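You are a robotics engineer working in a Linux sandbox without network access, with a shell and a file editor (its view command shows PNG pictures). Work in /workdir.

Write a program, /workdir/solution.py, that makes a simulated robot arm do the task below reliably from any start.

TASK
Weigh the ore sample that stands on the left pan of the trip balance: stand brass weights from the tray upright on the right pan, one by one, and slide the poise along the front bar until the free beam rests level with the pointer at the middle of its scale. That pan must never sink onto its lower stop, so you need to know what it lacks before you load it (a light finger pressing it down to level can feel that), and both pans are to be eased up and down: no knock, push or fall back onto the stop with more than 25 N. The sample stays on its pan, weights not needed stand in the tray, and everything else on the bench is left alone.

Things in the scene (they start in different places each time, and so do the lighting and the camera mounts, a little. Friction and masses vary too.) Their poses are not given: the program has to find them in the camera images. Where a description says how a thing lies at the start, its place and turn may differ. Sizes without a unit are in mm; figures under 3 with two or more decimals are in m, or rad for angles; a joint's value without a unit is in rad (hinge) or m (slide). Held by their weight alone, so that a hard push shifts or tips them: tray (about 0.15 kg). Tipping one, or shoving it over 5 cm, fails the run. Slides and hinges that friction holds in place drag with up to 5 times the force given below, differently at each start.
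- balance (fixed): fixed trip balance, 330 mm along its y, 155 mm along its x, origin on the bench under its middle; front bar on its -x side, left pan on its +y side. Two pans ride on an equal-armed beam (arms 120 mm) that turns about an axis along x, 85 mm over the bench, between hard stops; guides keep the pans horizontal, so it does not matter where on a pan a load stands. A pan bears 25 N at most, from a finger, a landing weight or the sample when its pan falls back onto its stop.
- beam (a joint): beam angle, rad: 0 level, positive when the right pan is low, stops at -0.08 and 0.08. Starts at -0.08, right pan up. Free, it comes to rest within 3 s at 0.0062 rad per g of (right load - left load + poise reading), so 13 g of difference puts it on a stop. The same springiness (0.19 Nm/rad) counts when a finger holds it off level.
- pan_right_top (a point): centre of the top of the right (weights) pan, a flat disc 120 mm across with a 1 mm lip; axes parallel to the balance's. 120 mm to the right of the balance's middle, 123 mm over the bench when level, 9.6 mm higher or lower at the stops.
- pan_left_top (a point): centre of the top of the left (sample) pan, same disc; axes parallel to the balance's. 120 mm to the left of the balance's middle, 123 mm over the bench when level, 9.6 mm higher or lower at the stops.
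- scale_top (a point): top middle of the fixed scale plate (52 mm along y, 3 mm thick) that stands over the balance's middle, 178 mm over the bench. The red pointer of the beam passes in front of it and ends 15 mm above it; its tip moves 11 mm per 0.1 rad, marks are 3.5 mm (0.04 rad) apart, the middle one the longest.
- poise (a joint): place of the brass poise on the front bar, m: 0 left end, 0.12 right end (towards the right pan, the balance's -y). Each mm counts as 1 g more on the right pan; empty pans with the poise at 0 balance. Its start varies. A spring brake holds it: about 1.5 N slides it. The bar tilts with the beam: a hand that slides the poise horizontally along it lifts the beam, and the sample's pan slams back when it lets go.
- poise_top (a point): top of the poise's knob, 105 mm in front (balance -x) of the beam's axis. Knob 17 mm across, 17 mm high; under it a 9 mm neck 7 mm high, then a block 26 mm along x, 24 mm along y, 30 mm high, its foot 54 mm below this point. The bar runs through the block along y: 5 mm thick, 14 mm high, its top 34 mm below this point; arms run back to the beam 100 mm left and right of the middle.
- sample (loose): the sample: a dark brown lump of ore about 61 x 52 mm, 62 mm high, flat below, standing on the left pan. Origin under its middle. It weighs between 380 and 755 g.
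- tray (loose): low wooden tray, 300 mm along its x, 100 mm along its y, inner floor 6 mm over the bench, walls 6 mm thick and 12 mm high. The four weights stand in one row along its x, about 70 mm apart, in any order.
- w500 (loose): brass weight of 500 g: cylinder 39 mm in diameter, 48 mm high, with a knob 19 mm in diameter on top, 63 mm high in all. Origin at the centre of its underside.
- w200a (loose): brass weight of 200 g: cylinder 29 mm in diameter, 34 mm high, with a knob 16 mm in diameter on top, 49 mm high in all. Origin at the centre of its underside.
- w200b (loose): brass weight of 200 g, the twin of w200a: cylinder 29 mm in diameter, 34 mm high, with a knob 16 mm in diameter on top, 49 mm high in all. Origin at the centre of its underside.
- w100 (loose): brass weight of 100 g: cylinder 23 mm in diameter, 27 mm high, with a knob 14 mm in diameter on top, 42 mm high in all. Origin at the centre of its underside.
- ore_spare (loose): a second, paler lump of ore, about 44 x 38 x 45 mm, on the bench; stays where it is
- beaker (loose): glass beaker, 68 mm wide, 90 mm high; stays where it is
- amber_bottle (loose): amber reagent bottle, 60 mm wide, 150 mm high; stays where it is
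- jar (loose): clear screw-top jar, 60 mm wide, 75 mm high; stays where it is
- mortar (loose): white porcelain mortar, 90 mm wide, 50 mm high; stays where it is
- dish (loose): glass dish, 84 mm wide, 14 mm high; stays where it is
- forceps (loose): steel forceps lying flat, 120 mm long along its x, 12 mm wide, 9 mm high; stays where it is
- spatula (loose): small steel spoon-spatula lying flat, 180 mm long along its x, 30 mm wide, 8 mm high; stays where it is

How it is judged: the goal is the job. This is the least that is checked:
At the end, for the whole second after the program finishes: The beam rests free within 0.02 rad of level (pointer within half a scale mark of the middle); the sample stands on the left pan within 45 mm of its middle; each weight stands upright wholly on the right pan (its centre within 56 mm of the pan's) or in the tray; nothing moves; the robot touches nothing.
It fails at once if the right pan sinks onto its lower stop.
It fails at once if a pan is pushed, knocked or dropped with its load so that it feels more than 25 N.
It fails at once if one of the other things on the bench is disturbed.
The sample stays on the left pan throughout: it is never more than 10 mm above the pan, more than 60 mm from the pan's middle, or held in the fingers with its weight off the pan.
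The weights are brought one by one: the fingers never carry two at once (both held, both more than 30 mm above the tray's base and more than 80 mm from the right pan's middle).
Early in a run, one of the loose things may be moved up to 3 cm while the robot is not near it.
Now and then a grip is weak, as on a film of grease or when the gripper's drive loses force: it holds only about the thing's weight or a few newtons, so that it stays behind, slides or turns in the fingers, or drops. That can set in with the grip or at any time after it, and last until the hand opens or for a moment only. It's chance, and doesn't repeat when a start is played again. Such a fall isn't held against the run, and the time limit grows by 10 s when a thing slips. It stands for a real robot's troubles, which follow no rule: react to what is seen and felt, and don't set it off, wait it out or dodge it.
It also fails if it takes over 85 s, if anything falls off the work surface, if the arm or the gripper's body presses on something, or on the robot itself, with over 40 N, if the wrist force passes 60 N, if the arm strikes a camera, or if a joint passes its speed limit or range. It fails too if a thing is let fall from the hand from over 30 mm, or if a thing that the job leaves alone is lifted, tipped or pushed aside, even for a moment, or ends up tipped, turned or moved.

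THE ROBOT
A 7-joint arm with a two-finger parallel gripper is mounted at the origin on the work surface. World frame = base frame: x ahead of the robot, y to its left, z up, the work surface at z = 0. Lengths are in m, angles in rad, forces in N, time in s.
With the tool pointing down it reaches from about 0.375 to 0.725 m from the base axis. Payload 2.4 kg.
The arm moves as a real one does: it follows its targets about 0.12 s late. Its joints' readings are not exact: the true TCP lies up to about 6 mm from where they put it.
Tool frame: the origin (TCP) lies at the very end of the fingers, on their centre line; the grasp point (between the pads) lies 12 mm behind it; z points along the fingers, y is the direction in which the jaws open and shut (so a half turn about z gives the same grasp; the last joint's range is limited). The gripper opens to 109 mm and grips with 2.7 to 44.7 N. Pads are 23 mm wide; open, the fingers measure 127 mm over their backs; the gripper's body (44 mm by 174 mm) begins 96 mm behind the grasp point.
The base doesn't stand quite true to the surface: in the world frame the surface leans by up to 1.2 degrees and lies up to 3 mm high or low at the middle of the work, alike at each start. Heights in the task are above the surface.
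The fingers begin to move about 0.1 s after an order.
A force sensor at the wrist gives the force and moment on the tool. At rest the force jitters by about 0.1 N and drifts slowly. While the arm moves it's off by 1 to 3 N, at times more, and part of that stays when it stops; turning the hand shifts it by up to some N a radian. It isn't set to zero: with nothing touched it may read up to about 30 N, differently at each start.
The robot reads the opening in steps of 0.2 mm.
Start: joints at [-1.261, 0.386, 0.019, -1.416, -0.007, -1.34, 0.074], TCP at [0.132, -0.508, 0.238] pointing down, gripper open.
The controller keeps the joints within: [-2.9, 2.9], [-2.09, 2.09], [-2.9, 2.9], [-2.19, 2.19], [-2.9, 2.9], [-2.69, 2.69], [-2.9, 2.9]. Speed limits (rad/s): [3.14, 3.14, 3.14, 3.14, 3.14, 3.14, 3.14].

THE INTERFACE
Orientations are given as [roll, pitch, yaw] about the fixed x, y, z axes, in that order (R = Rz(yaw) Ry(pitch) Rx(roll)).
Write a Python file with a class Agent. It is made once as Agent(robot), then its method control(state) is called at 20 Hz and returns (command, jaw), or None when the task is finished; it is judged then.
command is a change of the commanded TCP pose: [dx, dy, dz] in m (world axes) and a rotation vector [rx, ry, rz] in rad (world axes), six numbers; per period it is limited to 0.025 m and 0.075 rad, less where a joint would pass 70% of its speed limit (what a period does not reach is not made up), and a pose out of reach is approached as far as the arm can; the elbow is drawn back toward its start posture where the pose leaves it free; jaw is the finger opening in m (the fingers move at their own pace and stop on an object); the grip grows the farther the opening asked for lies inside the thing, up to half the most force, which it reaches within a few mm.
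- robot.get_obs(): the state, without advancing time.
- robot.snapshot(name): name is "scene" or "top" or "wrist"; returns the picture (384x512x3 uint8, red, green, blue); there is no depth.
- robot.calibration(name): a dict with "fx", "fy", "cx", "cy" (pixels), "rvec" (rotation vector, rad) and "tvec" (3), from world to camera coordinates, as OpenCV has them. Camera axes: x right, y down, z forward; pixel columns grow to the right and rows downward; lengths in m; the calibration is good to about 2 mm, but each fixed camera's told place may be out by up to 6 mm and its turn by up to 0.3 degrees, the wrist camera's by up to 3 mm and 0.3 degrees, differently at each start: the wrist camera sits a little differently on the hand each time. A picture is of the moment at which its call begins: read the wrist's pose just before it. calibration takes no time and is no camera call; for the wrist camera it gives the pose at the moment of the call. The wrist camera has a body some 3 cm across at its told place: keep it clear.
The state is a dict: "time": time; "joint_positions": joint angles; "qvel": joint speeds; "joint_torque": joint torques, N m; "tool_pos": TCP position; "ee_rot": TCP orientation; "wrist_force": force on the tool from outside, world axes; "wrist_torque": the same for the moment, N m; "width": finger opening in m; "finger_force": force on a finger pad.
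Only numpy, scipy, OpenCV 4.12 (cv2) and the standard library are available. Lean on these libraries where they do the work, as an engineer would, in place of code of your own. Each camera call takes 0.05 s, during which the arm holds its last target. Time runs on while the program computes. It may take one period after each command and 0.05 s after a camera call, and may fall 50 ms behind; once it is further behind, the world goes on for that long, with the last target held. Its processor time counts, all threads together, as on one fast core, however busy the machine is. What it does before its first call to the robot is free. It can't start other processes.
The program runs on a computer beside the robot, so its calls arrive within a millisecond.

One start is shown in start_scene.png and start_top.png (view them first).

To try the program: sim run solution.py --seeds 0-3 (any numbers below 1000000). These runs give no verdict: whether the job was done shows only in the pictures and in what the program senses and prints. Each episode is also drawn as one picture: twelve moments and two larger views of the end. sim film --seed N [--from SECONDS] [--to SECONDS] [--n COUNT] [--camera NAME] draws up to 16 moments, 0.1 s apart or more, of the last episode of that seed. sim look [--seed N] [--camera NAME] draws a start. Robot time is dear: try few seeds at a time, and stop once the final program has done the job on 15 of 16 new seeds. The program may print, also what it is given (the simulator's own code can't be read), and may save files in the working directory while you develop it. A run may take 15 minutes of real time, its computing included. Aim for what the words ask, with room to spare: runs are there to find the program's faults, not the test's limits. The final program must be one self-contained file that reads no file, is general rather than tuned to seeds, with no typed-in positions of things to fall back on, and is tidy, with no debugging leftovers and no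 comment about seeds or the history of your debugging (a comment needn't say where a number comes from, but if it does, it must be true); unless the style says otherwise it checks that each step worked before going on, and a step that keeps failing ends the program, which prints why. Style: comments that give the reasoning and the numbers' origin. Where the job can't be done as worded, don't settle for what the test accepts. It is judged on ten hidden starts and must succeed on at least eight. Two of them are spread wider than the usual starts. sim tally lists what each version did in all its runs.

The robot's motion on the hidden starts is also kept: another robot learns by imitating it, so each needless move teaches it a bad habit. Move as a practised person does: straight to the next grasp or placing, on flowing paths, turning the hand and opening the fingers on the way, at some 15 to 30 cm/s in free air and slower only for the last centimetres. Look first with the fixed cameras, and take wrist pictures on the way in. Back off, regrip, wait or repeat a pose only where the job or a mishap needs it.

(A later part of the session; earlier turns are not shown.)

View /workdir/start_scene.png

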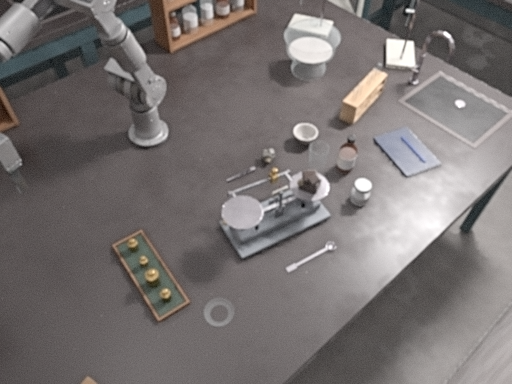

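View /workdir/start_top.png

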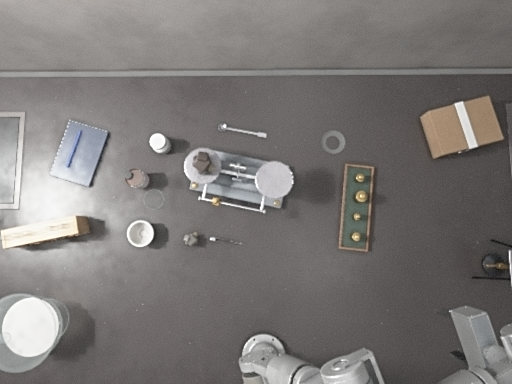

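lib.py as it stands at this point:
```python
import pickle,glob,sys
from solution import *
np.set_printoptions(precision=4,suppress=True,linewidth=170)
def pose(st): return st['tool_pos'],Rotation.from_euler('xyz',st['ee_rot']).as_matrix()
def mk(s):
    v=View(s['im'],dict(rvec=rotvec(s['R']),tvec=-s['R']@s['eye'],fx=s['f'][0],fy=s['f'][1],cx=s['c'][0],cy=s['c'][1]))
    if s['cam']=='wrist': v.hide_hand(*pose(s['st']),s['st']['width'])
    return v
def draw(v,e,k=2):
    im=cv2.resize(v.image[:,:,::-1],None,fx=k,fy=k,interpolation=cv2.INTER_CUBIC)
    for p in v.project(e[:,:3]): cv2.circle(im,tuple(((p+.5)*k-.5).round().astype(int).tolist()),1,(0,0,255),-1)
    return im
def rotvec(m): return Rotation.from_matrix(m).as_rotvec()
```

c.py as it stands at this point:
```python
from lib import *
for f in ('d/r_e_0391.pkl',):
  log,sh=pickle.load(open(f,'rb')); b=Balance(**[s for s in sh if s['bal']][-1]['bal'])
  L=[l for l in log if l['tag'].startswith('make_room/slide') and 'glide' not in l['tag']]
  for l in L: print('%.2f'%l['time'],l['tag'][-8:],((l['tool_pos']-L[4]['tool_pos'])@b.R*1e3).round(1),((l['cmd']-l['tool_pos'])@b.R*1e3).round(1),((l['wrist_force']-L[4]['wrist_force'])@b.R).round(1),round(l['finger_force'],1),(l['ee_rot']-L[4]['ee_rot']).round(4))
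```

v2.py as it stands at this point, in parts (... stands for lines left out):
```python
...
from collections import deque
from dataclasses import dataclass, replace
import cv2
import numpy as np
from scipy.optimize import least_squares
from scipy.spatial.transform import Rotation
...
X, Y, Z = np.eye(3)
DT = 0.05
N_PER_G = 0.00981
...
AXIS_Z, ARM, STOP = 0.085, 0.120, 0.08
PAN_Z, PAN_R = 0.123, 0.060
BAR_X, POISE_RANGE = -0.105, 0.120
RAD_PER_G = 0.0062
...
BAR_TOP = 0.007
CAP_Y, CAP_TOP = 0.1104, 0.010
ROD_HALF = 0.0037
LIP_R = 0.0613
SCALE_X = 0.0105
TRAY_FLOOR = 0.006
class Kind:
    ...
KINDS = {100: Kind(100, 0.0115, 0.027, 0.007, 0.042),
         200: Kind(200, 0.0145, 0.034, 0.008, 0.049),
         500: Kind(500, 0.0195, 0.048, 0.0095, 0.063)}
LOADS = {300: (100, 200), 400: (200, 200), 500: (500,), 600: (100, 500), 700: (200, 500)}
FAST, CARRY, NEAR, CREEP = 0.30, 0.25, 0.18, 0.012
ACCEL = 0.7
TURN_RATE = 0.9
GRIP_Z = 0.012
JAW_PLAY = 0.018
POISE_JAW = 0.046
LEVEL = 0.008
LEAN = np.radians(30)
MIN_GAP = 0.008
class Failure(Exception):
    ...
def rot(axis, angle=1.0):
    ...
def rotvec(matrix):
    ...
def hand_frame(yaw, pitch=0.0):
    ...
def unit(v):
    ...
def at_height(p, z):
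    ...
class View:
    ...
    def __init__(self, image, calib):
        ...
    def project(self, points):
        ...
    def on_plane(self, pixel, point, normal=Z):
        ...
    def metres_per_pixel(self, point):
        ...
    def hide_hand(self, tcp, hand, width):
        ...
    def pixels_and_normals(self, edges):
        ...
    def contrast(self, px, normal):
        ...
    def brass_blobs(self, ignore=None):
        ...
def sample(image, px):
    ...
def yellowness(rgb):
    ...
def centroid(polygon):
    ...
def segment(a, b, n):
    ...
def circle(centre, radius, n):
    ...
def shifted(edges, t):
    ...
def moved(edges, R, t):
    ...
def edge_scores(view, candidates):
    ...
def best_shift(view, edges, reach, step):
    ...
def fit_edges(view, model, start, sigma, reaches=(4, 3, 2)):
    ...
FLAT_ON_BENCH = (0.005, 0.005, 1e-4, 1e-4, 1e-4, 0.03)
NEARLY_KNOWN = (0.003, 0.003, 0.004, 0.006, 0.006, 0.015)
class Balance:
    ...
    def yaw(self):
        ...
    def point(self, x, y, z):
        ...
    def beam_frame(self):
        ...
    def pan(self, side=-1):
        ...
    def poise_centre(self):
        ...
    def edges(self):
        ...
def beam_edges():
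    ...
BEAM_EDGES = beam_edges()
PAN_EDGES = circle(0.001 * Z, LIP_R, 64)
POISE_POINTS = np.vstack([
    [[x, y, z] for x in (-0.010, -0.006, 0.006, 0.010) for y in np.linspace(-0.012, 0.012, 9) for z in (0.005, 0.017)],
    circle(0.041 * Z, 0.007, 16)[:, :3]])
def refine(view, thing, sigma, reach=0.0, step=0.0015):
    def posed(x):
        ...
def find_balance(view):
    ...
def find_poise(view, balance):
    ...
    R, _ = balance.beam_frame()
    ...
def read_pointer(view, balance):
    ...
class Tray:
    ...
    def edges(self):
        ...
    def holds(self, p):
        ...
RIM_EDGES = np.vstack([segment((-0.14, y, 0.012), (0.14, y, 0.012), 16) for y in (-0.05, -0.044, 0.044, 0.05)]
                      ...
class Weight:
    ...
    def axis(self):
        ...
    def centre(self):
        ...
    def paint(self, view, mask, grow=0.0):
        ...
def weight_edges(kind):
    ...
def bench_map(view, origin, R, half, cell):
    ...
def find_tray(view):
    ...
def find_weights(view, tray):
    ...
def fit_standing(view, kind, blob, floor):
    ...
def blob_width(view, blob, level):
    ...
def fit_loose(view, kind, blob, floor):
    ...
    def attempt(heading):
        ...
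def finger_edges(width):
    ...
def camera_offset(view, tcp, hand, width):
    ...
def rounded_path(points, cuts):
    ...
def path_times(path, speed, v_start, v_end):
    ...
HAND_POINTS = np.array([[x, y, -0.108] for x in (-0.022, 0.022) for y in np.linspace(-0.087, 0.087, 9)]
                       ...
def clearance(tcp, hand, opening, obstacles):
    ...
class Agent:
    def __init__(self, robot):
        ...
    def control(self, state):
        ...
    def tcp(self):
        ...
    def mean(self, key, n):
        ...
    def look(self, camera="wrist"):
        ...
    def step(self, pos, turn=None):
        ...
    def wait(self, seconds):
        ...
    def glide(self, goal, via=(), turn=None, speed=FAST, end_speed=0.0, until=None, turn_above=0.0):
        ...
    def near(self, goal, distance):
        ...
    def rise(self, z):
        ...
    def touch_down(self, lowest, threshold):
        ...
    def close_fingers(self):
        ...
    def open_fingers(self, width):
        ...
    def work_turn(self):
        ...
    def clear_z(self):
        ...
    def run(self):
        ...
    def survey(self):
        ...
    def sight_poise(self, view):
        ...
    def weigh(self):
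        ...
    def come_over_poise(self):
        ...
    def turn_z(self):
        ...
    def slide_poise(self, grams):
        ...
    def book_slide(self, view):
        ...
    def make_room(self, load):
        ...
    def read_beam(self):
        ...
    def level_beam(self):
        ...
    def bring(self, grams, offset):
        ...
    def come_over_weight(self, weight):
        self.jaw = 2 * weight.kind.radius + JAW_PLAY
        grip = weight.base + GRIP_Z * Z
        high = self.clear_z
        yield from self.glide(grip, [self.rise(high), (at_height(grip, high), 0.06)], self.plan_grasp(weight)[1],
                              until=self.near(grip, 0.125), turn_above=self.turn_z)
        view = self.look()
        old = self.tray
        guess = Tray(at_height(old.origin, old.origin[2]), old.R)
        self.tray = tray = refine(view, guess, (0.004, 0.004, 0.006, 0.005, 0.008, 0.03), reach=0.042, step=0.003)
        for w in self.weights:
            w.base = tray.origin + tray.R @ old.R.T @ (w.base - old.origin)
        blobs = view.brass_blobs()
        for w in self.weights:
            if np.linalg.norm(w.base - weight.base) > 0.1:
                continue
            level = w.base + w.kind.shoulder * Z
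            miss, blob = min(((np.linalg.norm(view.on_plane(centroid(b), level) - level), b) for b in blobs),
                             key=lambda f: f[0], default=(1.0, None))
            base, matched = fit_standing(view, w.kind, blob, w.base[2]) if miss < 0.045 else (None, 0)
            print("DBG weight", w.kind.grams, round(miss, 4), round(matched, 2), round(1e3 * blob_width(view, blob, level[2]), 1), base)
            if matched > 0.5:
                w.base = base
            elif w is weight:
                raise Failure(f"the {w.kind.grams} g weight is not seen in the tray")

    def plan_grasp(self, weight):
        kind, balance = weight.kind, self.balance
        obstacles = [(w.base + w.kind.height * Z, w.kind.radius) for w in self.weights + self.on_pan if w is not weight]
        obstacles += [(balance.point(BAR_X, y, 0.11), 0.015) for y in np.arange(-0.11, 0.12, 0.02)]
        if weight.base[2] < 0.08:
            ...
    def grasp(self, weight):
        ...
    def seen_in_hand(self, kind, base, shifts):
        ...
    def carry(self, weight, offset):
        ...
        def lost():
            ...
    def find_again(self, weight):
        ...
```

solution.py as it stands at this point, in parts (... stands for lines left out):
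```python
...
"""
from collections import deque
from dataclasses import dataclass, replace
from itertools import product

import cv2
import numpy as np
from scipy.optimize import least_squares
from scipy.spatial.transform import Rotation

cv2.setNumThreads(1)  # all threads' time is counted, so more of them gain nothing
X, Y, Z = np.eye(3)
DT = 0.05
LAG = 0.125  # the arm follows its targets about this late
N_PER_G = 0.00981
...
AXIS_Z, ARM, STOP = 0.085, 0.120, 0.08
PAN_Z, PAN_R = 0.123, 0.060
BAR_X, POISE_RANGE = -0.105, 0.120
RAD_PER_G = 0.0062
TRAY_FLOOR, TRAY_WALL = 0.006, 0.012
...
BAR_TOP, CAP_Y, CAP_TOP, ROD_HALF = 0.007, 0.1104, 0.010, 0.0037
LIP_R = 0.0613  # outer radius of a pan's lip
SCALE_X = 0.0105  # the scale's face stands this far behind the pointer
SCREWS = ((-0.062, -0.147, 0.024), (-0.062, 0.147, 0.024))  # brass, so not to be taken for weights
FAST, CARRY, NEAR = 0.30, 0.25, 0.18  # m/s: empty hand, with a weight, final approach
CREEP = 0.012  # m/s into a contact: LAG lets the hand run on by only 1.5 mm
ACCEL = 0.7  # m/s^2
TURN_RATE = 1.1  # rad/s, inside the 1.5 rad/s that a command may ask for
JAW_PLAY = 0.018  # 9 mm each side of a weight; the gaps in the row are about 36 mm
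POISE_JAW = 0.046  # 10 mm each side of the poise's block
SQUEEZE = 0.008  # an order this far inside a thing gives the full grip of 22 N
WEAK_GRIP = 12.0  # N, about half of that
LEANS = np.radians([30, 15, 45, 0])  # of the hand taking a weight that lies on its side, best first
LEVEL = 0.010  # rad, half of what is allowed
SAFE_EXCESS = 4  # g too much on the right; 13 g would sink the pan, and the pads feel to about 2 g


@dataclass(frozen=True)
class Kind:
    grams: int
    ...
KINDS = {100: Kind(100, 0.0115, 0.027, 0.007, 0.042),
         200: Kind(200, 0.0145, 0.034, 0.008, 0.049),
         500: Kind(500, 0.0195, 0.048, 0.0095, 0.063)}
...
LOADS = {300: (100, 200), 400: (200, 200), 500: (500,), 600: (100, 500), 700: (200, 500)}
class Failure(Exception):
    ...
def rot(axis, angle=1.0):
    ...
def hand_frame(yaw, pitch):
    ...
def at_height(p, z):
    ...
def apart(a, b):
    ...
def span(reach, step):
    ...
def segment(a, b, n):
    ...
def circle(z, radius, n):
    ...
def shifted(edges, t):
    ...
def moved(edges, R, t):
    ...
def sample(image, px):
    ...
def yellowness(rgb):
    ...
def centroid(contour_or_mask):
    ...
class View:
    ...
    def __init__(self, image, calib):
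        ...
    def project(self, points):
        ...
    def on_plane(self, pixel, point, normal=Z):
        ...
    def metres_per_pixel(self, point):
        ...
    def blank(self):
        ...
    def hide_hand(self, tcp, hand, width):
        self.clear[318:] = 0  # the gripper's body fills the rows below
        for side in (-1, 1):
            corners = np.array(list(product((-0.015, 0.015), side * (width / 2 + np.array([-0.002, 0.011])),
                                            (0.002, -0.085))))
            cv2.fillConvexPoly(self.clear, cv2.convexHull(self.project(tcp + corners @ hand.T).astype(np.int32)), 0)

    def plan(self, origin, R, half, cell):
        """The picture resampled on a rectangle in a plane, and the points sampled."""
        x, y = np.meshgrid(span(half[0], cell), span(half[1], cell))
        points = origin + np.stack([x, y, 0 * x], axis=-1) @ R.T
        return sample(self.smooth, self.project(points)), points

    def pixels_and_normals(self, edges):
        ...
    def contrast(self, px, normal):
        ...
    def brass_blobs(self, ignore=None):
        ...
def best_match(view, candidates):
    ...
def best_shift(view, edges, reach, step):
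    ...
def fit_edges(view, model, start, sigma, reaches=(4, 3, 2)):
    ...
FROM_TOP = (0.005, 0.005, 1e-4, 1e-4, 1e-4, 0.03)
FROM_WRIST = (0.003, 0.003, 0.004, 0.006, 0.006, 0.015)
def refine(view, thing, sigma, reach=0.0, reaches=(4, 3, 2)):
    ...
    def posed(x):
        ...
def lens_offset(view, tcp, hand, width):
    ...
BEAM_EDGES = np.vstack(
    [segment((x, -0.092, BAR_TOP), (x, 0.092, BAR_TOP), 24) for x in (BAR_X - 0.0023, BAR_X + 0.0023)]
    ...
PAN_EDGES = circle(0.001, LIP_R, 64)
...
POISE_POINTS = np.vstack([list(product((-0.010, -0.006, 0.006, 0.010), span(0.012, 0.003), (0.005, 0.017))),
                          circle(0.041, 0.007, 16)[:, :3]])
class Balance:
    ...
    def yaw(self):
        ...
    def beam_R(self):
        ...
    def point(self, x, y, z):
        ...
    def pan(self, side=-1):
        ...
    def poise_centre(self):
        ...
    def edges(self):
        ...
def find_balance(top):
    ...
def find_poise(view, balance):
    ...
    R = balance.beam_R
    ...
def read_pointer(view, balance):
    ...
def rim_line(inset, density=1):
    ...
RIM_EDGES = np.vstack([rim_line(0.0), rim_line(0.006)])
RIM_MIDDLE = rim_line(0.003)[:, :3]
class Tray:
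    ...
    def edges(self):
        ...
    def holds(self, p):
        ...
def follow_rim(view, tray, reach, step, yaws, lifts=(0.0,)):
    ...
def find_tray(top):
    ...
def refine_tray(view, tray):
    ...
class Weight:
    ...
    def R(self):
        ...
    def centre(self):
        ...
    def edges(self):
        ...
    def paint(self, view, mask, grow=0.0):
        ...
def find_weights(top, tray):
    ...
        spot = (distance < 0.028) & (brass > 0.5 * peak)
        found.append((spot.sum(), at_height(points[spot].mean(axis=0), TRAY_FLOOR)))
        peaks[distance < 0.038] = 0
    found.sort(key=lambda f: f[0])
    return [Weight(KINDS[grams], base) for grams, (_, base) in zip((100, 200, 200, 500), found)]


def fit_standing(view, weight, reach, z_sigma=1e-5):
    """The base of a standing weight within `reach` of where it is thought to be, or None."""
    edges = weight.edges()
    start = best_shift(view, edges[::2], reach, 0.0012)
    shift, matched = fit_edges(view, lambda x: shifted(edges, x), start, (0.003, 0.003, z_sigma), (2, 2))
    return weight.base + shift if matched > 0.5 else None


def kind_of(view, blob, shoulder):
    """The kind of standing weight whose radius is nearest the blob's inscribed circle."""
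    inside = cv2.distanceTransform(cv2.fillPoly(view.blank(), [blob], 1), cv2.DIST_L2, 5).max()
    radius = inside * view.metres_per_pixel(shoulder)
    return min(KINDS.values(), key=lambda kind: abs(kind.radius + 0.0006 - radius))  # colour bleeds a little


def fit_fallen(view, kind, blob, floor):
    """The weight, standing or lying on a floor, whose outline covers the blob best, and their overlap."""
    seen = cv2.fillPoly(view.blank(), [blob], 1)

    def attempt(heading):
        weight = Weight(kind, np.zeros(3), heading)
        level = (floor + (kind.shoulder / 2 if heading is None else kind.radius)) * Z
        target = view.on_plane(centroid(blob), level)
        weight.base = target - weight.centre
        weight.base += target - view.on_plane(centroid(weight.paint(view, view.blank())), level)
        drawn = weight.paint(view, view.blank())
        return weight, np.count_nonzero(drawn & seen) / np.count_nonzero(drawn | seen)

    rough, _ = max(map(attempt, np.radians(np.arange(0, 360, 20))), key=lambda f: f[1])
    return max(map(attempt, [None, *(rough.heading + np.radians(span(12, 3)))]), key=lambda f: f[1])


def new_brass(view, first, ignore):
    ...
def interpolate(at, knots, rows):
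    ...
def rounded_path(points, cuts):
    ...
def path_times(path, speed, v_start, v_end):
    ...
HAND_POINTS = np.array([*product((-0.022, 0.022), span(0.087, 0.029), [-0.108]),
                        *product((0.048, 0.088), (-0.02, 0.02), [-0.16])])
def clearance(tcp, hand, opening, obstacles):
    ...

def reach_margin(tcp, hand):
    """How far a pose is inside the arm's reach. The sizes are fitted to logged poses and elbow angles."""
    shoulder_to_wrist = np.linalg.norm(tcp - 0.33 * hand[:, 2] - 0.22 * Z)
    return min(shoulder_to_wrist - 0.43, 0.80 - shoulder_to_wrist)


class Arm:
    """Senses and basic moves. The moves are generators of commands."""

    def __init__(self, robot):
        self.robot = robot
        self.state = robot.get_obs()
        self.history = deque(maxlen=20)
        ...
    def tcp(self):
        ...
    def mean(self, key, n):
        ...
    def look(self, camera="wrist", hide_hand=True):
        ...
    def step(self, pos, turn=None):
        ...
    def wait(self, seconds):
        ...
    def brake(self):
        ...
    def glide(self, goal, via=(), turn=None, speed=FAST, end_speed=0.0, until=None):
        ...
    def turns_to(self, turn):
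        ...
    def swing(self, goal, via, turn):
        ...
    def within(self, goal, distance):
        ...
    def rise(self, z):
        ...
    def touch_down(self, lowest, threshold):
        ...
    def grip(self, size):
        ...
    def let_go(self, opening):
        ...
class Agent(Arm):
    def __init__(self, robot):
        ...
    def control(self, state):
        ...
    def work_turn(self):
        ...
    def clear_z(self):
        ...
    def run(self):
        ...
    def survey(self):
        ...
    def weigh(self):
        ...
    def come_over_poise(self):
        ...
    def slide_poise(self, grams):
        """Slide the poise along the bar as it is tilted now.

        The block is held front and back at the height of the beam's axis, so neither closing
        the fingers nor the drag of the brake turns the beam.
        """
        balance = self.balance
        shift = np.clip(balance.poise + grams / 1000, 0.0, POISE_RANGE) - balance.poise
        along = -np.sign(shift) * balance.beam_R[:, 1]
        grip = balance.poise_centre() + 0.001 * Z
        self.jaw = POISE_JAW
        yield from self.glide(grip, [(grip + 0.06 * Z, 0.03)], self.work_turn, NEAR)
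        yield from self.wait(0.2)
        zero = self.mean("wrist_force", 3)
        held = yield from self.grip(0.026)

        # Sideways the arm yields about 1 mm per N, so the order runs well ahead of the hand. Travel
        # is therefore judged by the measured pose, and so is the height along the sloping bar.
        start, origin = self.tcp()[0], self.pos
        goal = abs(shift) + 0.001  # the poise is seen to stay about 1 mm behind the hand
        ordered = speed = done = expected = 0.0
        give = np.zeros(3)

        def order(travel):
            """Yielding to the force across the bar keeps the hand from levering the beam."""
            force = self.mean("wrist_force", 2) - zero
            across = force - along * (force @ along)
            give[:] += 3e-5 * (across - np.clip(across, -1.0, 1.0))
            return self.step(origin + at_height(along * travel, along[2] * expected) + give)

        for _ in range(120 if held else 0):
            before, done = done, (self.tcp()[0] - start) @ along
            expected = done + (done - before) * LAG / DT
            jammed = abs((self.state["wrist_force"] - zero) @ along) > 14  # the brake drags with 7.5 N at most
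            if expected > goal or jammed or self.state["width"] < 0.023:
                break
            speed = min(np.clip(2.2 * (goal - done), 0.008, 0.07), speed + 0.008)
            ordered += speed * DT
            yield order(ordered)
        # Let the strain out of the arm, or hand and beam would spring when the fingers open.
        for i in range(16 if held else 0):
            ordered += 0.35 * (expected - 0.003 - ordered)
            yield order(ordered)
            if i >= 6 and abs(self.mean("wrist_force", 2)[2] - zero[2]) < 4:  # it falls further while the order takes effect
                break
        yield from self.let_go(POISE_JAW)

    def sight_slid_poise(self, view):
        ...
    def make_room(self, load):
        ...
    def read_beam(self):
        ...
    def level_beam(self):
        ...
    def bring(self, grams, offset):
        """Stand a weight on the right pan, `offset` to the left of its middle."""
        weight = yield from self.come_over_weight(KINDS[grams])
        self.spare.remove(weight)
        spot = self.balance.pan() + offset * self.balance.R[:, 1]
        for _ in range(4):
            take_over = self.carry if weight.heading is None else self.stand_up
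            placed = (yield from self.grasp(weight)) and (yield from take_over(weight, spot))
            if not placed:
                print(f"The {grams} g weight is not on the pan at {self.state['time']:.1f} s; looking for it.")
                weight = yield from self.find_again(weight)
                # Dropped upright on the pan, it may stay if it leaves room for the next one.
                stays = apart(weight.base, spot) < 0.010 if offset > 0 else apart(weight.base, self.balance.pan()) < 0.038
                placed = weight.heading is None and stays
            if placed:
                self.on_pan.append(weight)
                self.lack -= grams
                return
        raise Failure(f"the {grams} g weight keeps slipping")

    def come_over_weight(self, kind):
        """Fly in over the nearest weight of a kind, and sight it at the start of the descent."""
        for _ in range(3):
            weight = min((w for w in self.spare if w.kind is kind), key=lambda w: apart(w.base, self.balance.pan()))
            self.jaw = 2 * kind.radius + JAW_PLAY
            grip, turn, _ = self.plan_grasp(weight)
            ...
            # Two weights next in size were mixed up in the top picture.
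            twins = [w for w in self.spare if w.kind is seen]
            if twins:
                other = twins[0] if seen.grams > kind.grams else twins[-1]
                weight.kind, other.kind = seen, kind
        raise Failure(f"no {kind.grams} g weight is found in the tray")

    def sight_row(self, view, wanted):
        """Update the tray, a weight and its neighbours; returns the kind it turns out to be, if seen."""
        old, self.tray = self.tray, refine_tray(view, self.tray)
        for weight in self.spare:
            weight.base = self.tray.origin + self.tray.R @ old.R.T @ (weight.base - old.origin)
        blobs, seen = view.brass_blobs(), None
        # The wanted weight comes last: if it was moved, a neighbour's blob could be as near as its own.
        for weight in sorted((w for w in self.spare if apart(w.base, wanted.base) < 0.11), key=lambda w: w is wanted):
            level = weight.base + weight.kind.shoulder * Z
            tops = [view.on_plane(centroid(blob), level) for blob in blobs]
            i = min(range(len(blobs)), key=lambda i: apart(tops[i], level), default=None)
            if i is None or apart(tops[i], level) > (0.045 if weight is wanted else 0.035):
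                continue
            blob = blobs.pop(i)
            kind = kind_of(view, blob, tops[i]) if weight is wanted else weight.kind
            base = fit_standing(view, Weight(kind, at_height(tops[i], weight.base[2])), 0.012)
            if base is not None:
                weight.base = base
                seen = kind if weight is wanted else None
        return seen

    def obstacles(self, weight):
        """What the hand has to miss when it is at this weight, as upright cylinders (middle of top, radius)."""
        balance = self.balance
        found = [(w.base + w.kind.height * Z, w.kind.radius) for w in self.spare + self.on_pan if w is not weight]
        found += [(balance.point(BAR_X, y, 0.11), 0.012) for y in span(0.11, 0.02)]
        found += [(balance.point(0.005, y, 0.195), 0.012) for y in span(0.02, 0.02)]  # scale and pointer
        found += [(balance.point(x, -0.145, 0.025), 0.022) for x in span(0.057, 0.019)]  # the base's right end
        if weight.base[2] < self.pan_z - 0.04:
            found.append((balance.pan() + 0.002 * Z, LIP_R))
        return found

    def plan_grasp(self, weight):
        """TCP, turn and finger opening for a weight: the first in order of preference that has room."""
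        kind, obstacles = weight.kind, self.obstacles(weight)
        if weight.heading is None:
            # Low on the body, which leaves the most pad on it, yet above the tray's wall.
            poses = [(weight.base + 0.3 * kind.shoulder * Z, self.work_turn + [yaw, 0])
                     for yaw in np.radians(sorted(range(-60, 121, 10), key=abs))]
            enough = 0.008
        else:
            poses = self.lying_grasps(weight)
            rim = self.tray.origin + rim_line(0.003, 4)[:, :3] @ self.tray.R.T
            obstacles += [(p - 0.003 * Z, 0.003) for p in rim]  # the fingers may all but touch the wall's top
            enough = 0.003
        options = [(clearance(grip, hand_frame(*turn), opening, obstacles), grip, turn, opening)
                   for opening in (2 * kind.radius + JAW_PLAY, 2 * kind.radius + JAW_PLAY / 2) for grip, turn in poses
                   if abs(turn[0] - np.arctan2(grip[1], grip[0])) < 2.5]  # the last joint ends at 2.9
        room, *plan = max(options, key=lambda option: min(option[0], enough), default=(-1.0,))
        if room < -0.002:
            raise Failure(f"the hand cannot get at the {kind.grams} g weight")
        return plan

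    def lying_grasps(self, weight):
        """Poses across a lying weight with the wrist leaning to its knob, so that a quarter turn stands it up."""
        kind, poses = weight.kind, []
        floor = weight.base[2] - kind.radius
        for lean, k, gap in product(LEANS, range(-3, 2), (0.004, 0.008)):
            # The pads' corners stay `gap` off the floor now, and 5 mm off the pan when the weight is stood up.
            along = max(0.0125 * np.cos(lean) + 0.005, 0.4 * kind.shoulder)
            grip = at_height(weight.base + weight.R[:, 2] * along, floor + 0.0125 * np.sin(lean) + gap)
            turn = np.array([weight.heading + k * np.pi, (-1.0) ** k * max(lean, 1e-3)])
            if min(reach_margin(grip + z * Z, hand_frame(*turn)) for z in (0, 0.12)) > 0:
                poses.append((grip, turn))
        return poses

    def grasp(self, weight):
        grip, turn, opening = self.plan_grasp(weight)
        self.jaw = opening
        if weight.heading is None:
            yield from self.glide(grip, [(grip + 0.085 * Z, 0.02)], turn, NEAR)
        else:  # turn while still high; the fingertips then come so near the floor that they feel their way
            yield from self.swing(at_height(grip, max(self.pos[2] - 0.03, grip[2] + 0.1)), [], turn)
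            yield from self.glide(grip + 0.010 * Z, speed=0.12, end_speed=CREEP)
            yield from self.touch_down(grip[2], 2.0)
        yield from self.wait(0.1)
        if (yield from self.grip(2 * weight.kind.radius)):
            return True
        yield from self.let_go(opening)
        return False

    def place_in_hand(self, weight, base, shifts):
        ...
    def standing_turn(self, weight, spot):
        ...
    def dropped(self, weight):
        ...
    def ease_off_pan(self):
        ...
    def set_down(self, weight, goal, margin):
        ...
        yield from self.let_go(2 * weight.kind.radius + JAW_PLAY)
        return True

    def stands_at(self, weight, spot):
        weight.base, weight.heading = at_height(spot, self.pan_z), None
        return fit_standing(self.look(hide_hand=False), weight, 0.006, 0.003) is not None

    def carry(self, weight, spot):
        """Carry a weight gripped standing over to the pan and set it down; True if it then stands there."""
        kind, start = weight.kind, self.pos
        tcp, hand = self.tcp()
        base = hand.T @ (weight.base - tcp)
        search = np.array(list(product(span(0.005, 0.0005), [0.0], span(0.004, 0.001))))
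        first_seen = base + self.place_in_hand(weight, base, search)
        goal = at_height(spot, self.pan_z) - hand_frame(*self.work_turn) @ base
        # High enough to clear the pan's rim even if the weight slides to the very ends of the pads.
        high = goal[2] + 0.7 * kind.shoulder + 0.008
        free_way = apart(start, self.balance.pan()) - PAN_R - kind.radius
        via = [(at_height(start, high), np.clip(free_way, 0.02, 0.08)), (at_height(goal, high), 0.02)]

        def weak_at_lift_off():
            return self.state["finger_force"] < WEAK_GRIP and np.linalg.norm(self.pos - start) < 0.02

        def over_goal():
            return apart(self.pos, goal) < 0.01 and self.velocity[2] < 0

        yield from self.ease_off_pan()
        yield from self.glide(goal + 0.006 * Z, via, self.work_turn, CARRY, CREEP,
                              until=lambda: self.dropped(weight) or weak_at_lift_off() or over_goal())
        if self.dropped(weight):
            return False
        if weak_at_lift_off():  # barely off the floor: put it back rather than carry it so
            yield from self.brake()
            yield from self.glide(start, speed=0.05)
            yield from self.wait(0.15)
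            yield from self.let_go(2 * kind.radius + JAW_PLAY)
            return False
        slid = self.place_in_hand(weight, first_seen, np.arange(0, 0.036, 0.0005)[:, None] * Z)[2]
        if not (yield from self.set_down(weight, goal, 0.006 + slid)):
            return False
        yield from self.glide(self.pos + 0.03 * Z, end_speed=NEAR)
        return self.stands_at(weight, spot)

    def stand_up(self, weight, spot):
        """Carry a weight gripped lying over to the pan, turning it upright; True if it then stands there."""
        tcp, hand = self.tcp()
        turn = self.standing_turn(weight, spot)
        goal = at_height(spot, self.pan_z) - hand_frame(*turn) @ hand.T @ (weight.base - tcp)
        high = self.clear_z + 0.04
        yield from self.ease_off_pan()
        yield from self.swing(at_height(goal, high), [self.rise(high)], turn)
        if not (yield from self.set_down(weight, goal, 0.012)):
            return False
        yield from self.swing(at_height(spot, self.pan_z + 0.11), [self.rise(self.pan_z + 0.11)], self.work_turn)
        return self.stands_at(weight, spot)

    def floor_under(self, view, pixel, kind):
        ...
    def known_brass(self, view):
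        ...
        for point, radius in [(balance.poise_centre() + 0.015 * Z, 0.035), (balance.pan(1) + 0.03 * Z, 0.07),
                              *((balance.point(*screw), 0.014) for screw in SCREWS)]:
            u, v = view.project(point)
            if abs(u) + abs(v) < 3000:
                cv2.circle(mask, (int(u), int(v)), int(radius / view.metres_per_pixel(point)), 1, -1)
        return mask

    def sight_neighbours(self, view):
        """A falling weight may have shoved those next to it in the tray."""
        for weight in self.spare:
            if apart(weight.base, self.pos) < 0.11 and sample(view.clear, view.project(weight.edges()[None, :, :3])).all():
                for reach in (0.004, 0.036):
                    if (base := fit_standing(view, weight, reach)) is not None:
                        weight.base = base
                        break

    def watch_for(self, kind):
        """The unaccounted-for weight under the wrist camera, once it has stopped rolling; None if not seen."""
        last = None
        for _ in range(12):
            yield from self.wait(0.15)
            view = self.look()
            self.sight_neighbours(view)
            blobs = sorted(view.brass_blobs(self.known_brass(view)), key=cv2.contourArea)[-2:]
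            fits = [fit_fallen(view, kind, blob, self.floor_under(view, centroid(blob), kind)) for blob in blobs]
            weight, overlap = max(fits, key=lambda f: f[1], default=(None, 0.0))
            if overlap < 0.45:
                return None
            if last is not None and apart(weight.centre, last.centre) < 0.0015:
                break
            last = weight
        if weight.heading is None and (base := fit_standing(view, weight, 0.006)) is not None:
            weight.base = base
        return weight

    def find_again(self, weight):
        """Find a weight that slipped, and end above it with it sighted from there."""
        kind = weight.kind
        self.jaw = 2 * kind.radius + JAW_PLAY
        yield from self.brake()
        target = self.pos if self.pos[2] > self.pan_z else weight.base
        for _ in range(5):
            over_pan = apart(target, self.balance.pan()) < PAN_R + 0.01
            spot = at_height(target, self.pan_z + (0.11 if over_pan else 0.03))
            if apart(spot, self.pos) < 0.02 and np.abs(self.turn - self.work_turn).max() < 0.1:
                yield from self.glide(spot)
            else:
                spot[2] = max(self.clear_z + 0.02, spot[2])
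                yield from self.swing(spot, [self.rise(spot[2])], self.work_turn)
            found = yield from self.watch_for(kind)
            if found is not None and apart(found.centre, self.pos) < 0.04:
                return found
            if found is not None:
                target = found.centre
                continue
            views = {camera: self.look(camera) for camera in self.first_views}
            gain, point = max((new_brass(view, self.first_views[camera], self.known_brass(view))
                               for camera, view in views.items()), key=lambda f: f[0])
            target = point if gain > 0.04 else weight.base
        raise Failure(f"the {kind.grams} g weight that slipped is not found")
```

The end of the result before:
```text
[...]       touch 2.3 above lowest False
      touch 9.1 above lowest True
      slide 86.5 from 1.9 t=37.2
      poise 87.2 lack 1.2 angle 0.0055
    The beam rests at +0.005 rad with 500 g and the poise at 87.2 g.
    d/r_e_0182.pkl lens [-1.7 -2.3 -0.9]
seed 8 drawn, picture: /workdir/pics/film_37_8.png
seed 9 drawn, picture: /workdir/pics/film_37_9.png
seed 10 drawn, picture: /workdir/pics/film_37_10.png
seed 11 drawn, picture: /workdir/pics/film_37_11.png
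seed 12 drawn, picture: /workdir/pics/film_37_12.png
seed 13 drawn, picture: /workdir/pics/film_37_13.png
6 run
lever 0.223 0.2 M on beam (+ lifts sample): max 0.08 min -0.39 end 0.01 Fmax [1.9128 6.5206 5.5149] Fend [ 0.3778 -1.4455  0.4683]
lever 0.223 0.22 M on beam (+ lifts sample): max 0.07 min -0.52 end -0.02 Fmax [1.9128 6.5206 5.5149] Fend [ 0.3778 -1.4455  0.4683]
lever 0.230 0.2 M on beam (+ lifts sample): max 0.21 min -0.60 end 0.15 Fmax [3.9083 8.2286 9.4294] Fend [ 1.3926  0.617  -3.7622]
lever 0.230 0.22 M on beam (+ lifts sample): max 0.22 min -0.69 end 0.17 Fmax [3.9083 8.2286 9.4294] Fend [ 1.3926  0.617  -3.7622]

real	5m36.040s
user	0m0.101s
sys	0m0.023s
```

```bash
cd /workdir; python3 - <<'E'
s=open('solution.py').read()
def rep(a,b,new):
    global s
    i=s.index(a); j=s.index(b,i); s=s[:i]+new+s[j:]
def sub(a,b):
    global s
    assert s.count(a)==1,(a,s.count(a)); s=s.replace(a,b)
sub("LEVEL = 0.010  # rad, half of what is allowed","LEVEL = 0.012  # rad: 0.02 is allowed, and the pointer is read to about 0.002")
sub("goal = abs(shift) + 0.001  # the poise is seen to stay about 1 mm behind the hand","goal = abs(shift) + 0.0007  # the poise is seen to stay about this far behind the hand")
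rep("def fit_standing","def fit_fallen",'''def match_standing(view, weight, reach, z_sigma=1e-5):
    """The best place for a standing weight within `reach` of where it is thought to be, and how well it fits."""
    edges = weight.edges()
    start = best_shift(view, edges[::2], reach, 0.0012)
    shift, matched = fit_edges(view, lambda x: shifted(edges, x), start, (0.003, 0.003, z_sigma), (2, 2))
    return weight.base + shift, matched


def fit_standing(view, weight, reach, z_sigma=1e-5):
    """Move a standing weight to where it is seen; False if it isn't. Good fits reach 0.7 and more."""
    base, matched = match_standing(view, weight, reach, z_sigma)
    if matched > 0.55:
        weight.base = base
    return matched > 0.55


''')
rep("    def sight_row","    def obstacles",'''    def sight_row(self, view, wanted):
        """Update the tray, a weight and its neighbours; returns the kind it turns out to be, if seen."""
        old, self.tray = self.tray, refine_tray(view, self.tray)
        for weight in self.spare:
            weight.base = self.tray.origin + self.tray.R @ old.R.T @ (weight.base - old.origin)
        self.sight_neighbours(view, wanted)
        if fit_standing(view, wanted, 0.008) or fit_standing(view, wanted, 0.038):
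            return wanted.kind
        for kind in KINDS.values():
            if fit_standing(view, Weight(kind, wanted.base), 0.008):
                return kind
        return None

    def sight_neighbours(self, view, weight):
        """Update the weights in the tray near this one: they may have been moved, or shoved by its fall."""
        for other in self.spare:
            in_view = sample(view.clear, view.project(other.edges()[None, :, :3])).mean() > 0.7
            if other is not weight and in_view and apart(other.base, weight.base) < 0.11:
                if not fit_standing(view, other, 0.008):
                    fit_standing(view, other, 0.036)

''')
rep("    def sight_neighbours(self, view):","    def watch_for","")
sub("def watch_for(self, kind):","def watch_for(self, lost):")
sub('''        last = None
        for _ in range(12):''','''        kind, last = lost.kind, None
        for _ in range(12):''')
sub("self.sight_neighbours(view)\n","self.sight_neighbours(view, lost)\n")
sub("self.watch_for(kind)","self.watch_for(weight)")
sub('''        if weight.heading is None and (base := fit_standing(view, weight, 0.006)) is not None:
            weight.base = base
''','''        if weight.heading is None:
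            fit_standing(view, weight, 0.006)
''')
sub("return fit_standing(self.look(hide_hand=False), weight, 0.006, 0.003) is not None","return fit_standing(self.look(hide_hand=False), weight, 0.006, 0.003)")
sub("class Arm:",'''def drawn_in(point, turn):
    """The point, or if the arm would be at full stretch there, one nearer the base."""
    while np.hypot(*point[:2]) > 0.55 and reach_margin(point, hand_frame(*turn)) < 0.02:
        point = point * [0.99, 0.99, 1]
    return point


class Arm:''')
sub("for z in (0, 0.12)) > 0","for z in (0, 0.06)) > 0")
sub('''            yield from self.swing(at_height(grip, max(self.pos[2] - 0.03, grip[2] + 0.1)), [], turn)
            yield from self.glide(grip + 0.010 * Z, speed=0.12, end_speed=CREEP)
''','''            yield from self.swing(drawn_in(at_height(grip, max(self.pos[2] - 0.03, grip[2] + 0.1)), turn), [], turn)
            yield from self.glide(grip + 0.010 * Z, [(grip + 0.07 * Z, 0.02)], speed=0.12, end_speed=CREEP)
''')
sub('''        yield from self.swing(at_height(goal, high), [self.rise(high)], turn)
''','''        via = [self.rise(self.pos[2] + 0.07), (drawn_in(at_height(self.pos, high), self.turn), 0.03)]
        yield from self.glide(via[1][0], via[:1], speed=CARRY, until=lambda: self.dropped(weight))
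        if not self.dropped(weight):
            yield from self.swing(at_height(goal, high), [], turn)
'''.replace('''        via = [self.rise(self.pos[2] + 0.07), (drawn_in(at_height(self.pos, high), self.turn), 0.03)]
        yield from self.glide(via[1][0], via[:1], speed=CARRY, until=lambda: self.dropped(weight))
''','''        yield from self.glide(drawn_in(at_height(self.pos, high), self.turn), [self.rise(self.pos[2] + 0.05)],
                              speed=CARRY, until=lambda: self.dropped(weight))
'''))
sub('''                spot[2] = max(self.clear_z + 0.02, spot[2])
                yield from self.swing(spot, [self.rise(spot[2])], self.work_turn)
''','''                high = max(self.clear_z + 0.02, spot[2])
                corner = drawn_in(self.rise(high)[0], self.turn)
                yield from self.swing(drawn_in(at_height(spot, high), self.work_turn), [(corner, 0.03)], self.work_turn)
''')
sub("apart(found.centre, self.pos) < 0.04:","apart(found.centre, target) < 0.04:")
sub("        if weight.heading is None:\n            yield from self.glide(grip, [(grip + 0.085 * Z, 0.02)], turn, NEAR)",
    "        if weight.heading is None:\n            yield from self.glide(grip, [(grip + 0.085 * Z, 0.02)], turn, NEAR)")
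# regrip in place
sub('''            yield from self.let_go(2 * kind.radius + JAW_PLAY)
            return False
        slid''','''            yield from self.let_go(2 * kind.radius + JAW_PLAY)
            return regrip and (yield from self.grip(2 * kind.radius)) and (yield from self.carry(weight, spot, False))
        slid''')
sub("def carry(self, weight, spot):","def carry(self, weight, spot, regrip=True):")
sub("# barely off the floor: put it back rather than carry it so","# barely off the floor: put it back and take a fresh grip")
open('solution.py','w').write(s)
E
cat > c.py <<'E'
from lib import *
import time
rng=np.random.default_rng(0); bad=0;n=0; ms={}
for f in sorted(glob.glob('d/r_[bc]_*.pkl')):
  log,sh=pickle.load(open(f,'rb')); top=mk(sh[0]); T=find_tray(top)
  s=[s for s in sh if s['by']=='come_over_weight'][0]; v=mk(s)
  def fresh():
    a=Agent.__new__(Agent); a.tray=T; a.spare=find_weights(top,T); return a,min(a.spare,key=lambda w:apart(w.base,s['st']['tool_pos']))
  a,w=fresh(); t0=time.time(); k=a.sight_row(v,w); dt=time.time()-t0; truth=w.base.copy()
  print(f,w.kind.grams,k and k.grams,round(dt,3),[(g,round(match_standing(v,Weight(K,truth),.008)[1],2),round(match_standing(v,Weight(K,truth+[.03,0,0]),.038)[1],2)) for g,K in KINDS.items()],'empty',[round(match_standing(v,Weight(K,truth+[0.035,-.03,0]),.008)[1],2) for K in KINDS.values()])
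  for i in range(8):
    a,w=fresh(); d=.03*rot(Z,i*np.pi/4)[:,0]; w.base=w.base+d; k=a.sight_row(v,w); n+=1
    if k is not w.kind or apart(w.base,truth)>.0015: bad+=1; print('   bad',d,k,w.base-truth)
print(bad,n)
E
python3 c.py
```

```text
d/r_b_0028.pkl 200 200 0.104 [(100, np.float64(0.59), np.float64(0.59)), (200, np.float64(0.77), np.float64(0.77)), (500, np.float64(0.36), np.float64(0.37))] empty [np.float64(0.23), np.float64(0.23), np.float64(0.2)]
   bad [-0.03  0.    0.  ] Kind(grams=200, radius=0.0145, shoulder=0.034, knob_radius=0.008, height=0.049) [-0.0642  0.0011  0.0001]
d/r_b_0113.pkl 500 500 0.08 [(100, np.float64(0.5), np.float64(0.45)), (200, np.float64(0.43), np.float64(0.43)), (500, np.float64(0.86), np.float64(0.86))] empty [np.float64(0.23), np.float64(0.16), np.float64(0.27)]
d/r_b_0175.pkl 100 100 0.092 [(100, np.float64(0.8), np.float64(0.8)), (200, np.float64(0.52), np.float64(0.52)), (500, np.float64(0.21), np.float64(0.87))] empty [np.float64(0.23), np.float64(0.14), np.float64(0.27)]
d/r_b_0352.pkl 500 500 0.232 [(100, np.float64(0.66), np.float64(0.66)), (200, np.float64(0.55), np.float64(0.39)), (500, np.float64(0.84), np.float64(0.84))] empty [np.float64(0.3), np.float64(0.36), np.float64(0.34)]
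   bad [-0.0212  0.0212  0.    ] None [-0.0514  0.0128  0.    ]
   bad [-0.03  0.    0.  ] Kind(grams=100, radius=0.0115, shoulder=0.027, knob_radius=0.007, height=0.042) [-0.0606 -0.0082  0.    ]
   bad [-0.0212 -0.0212  0.    ] None [-0.0523 -0.0296  0.    ]
d/r_b_0395.pkl 500 500 0.085 [(100, np.float64(0.55), np.float64(0.55)), (200, np.float64(0.45), np.float64(0.45)), (500, np.float64(0.82), np.float64(0.82))] empty [np.float64(0.2), np.float64(0.23), np.float64(0.25)]
d/r_b_0874.pkl 100 100 0.08 [(100, np.float64(0.8), np.float64(0.8)), (200, np.float64(0.45), np.float64(0.75)), (500, np.float64(0.25), np.float64(0.36))] empty [0.0, np.float64(0.27), np.float64(0.16)]
d/r_c_0013.pkl 200 200 0.122 [(100, np.float64(0.64), np.float64(0.73)), (200, np.float64(0.82), np.float64(0.82)), (500, np.float64(0.32), np.float64(0.32))] empty [np.float64(0.23), np.float64(0.25), np.float64(0.27)]
d/r_c_0182.pkl 500 500 0.12 [(100, np.float64(0.57), np.float64(0.57)), (200, np.float64(0.43), np.float64(0.43)), (500, np.float64(0.8), np.float64(0.8))] empty [np.float64(0.23), np.float64(0.16), np.float64(0.2)]
d/r_c_0208.pkl 500 500 0.088 [(100, np.float64(0.55), np.float64(0.57)), (200, np.float64(0.52), np.float64(0.52)), (500, np.float64(0.73), np.float64(0.73))] empty [np.float64(0.27), np.float64(0.27), np.float64(0.23)]
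d/r_c_0248.pkl 200 200 0.096 [(100, np.float64(0.57), np.float64(0.57)), (200, np.float64(0.84), np.float64(0.84)), (500, np.float64(0.36), np.float64(0.36))] empty [np.float64(0.3), np.float64(0.3), np.float64(0.34)]
d/r_c_0298.pkl 100 100 0.114 [(100, np.float64(0.8), np.float64(0.8)), (200, np.float64(0.5), np.float64(0.82)), (500, np.float64(0.16), np.float64(0.5))] empty [np.float64(0.23), np.float64(0.2), np.float64(0.16)]
d/r_c_0391.pkl 500 500 0.128 [(100, np.float64(0.45), np.float64(0.57)), (200, np.float64(0.48), np.float64(0.8)), (500, np.float64(0.86), np.float64(0.86))] empty [np.float64(0.2), np.float64(0.18), np.float64(0.23)]
d/r_c_0482.pkl 200 200 0.122 [(100, np.float64(0.59), np.float64(0.82)), (200, np.float64(0.8), np.float64(0.8)), (500, np.float64(0.34), np.float64(0.34))] empty [np.float64(0.3), np.float64(0.25), np.float64(0.18)]
d/r_c_0584.pkl 500 500 0.111 [(100, np.float64(0.66), np.float64(0.66)), (200, np.float64(0.48), np.float64(0.39)), (500, np.float64(0.77), np.float64(0.77))] empty [np.float64(0.14), np.float64(0.23), np.float64(0.3)]
4 112
```

```bash
cd /workdir; python3 - <<'E'
s=open('solution.py').read()
def rep(a,b,new):
    global s
    i=s.index(a); j=s.index(b,i); s=s[:i]+new+s[j:]
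def sub(a,b):
    global s
    assert s.count(a)==1,(a,s.count(a)); s=s.replace(a,b)
sub("import least_squares","import least_squares, linear_sum_assignment")
rep("def match_standing","def fit_fallen",'''def fit_standing(view, weight, reach, z_sigma=1e-5):
    """Move a standing weight to where it is seen, within `reach`; False if it isn't.

    The right model matches 0.7 to 0.9 and bare felt 0.3. A wrong one can match 0.65 on another
    weight, so a wide search has to do better than a narrow one.
    """
    edges = weight.edges()
    start = best_shift(view, edges[::2], reach, 0.0012)
    shift, matched = fit_edges(view, lambda x: shifted(edges, x), start, (0.003, 0.003, z_sigma), (2, 2))
    seen = matched > (0.5 if reach < 0.02 else 0.7)
    if seen:
        weight.base = weight.base + shift
    return seen


def kind_of(view, blob, shoulder):
    """The kind of standing weight whose radius is nearest that of the blob's inscribed circle."""
    x, y, w, h = cv2.boundingRect(blob)
    mask = cv2.fillPoly(np.zeros((h + 2, w + 2), np.uint8), [blob], 1, offset=(1 - x, 1 - y))
    radius = cv2.distanceTransform(mask, cv2.DIST_L2, cv2.DIST_MASK_PRECISE).max() * view.metres_per_pixel(shoulder)
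    return min(KINDS.values(), key=lambda kind: abs(kind.radius + 0.0006 - radius))  # colour bleeds a little


''')
rep("        self.sight_neighbours(view, wanted)","    def obstacles",'''        blobs = view.brass_blobs()
        tops = [[view.on_plane(centroid(blob), w.base + w.kind.shoulder * Z) for blob in blobs] for w in self.spare]
        misses = np.array([[min(apart(top, w.base), 0.05) for top in row] for w, row in zip(self.spare, tops)])
        seen = None
        for i, j in zip(*linear_sum_assignment(misses ** 2)):
            weight, top = self.spare[i], tops[i][j]
            if misses[i, j] > 0.045 or apart(weight.base, wanted.base) > 0.11:
                continue
            sighted = Weight(weight.kind, at_height(top, weight.base[2]))
            if weight is wanted and view.shows(sighted.edges()):
                sighted.kind = kind_of(view, blobs[j], top)
            if fit_standing(view, sighted, 0.012):
                weight.base = sighted.base
                seen = sighted.kind if weight is wanted else seen
        if seen is None and fit_standing(view, wanted, 0.038):  # its blob may have run into a neighbour's
            return wanted.kind
        return seen

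''')
sub("    def watch_for",'''    def sight_neighbours(self, view, lost):
        """A falling weight may have shoved those next to it in the tray."""
        for weight in self.spare:
            if apart(weight.base, lost.base) < 0.11 and view.shows(weight.edges()):
                if not fit_standing(view, weight, 0.006):
                    fit_standing(view, weight, 0.036)

    def watch_for''')
sub("    def plan(self",'''    def shows(self, edges):
        return sample(self.clear, self.project(edges[None, :, :3])).min() > 0

    def plan(self''')
open('solution.py','w').write(s)
c=open('c.py').read()
i=c.index(",[(g,round"); j=c.index("\n",i); c=c[:i]+")"+c[j:]
c=c.replace("  for i in range(8):","  for g in KINDS:\n    a,w=fresh(); true=w.kind; w.kind=KINDS[g]; k=a.sight_row(v,w)\n    if k is not true: print('   misid',g,true.grams,k)\n  for i in range(8):")
open('c.py','w').write(c)
E
python3 c.py
```

```text
d/r_b_0028.pkl 200 200 0.118
d/r_b_0113.pkl 500 500 0.095
d/r_b_0175.pkl 100 100 0.096
d/r_b_0352.pkl 500 500 0.092
   bad [-0.0212  0.0212  0.    ] Kind(grams=200, radius=0.0145, shoulder=0.034, knob_radius=0.008, height=0.049) [-0.0714 -0.0138  0.    ]
   bad [-0.03  0.    0.  ] Kind(grams=200, radius=0.0145, shoulder=0.034, knob_radius=0.008, height=0.049) [-0.0714 -0.0138  0.    ]
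   bad [-0.0212 -0.0212  0.    ] Kind(grams=200, radius=0.0145, shoulder=0.034, knob_radius=0.008, height=0.049) [-0.0714 -0.0138  0.    ]
   bad [-0.   -0.03  0.  ] Kind(grams=200, radius=0.0145, shoulder=0.034, knob_radius=0.008, height=0.049) [-0.0714 -0.0138  0.    ]
d/r_b_0395.pkl 500 500 0.093
d/r_b_0874.pkl 100 100 0.095
d/r_c_0013.pkl 200 200 0.112
d/r_c_0182.pkl 500 500 0.116
d/r_c_0208.pkl 500 500 0.089
d/r_c_0248.pkl 200 200 0.082
d/r_c_0298.pkl 100 100 0.106
d/r_c_0391.pkl 500 500 0.117
d/r_c_0482.pkl 200 200 0.119
d/r_c_0584.pkl 500 500 0.107
4 112
```

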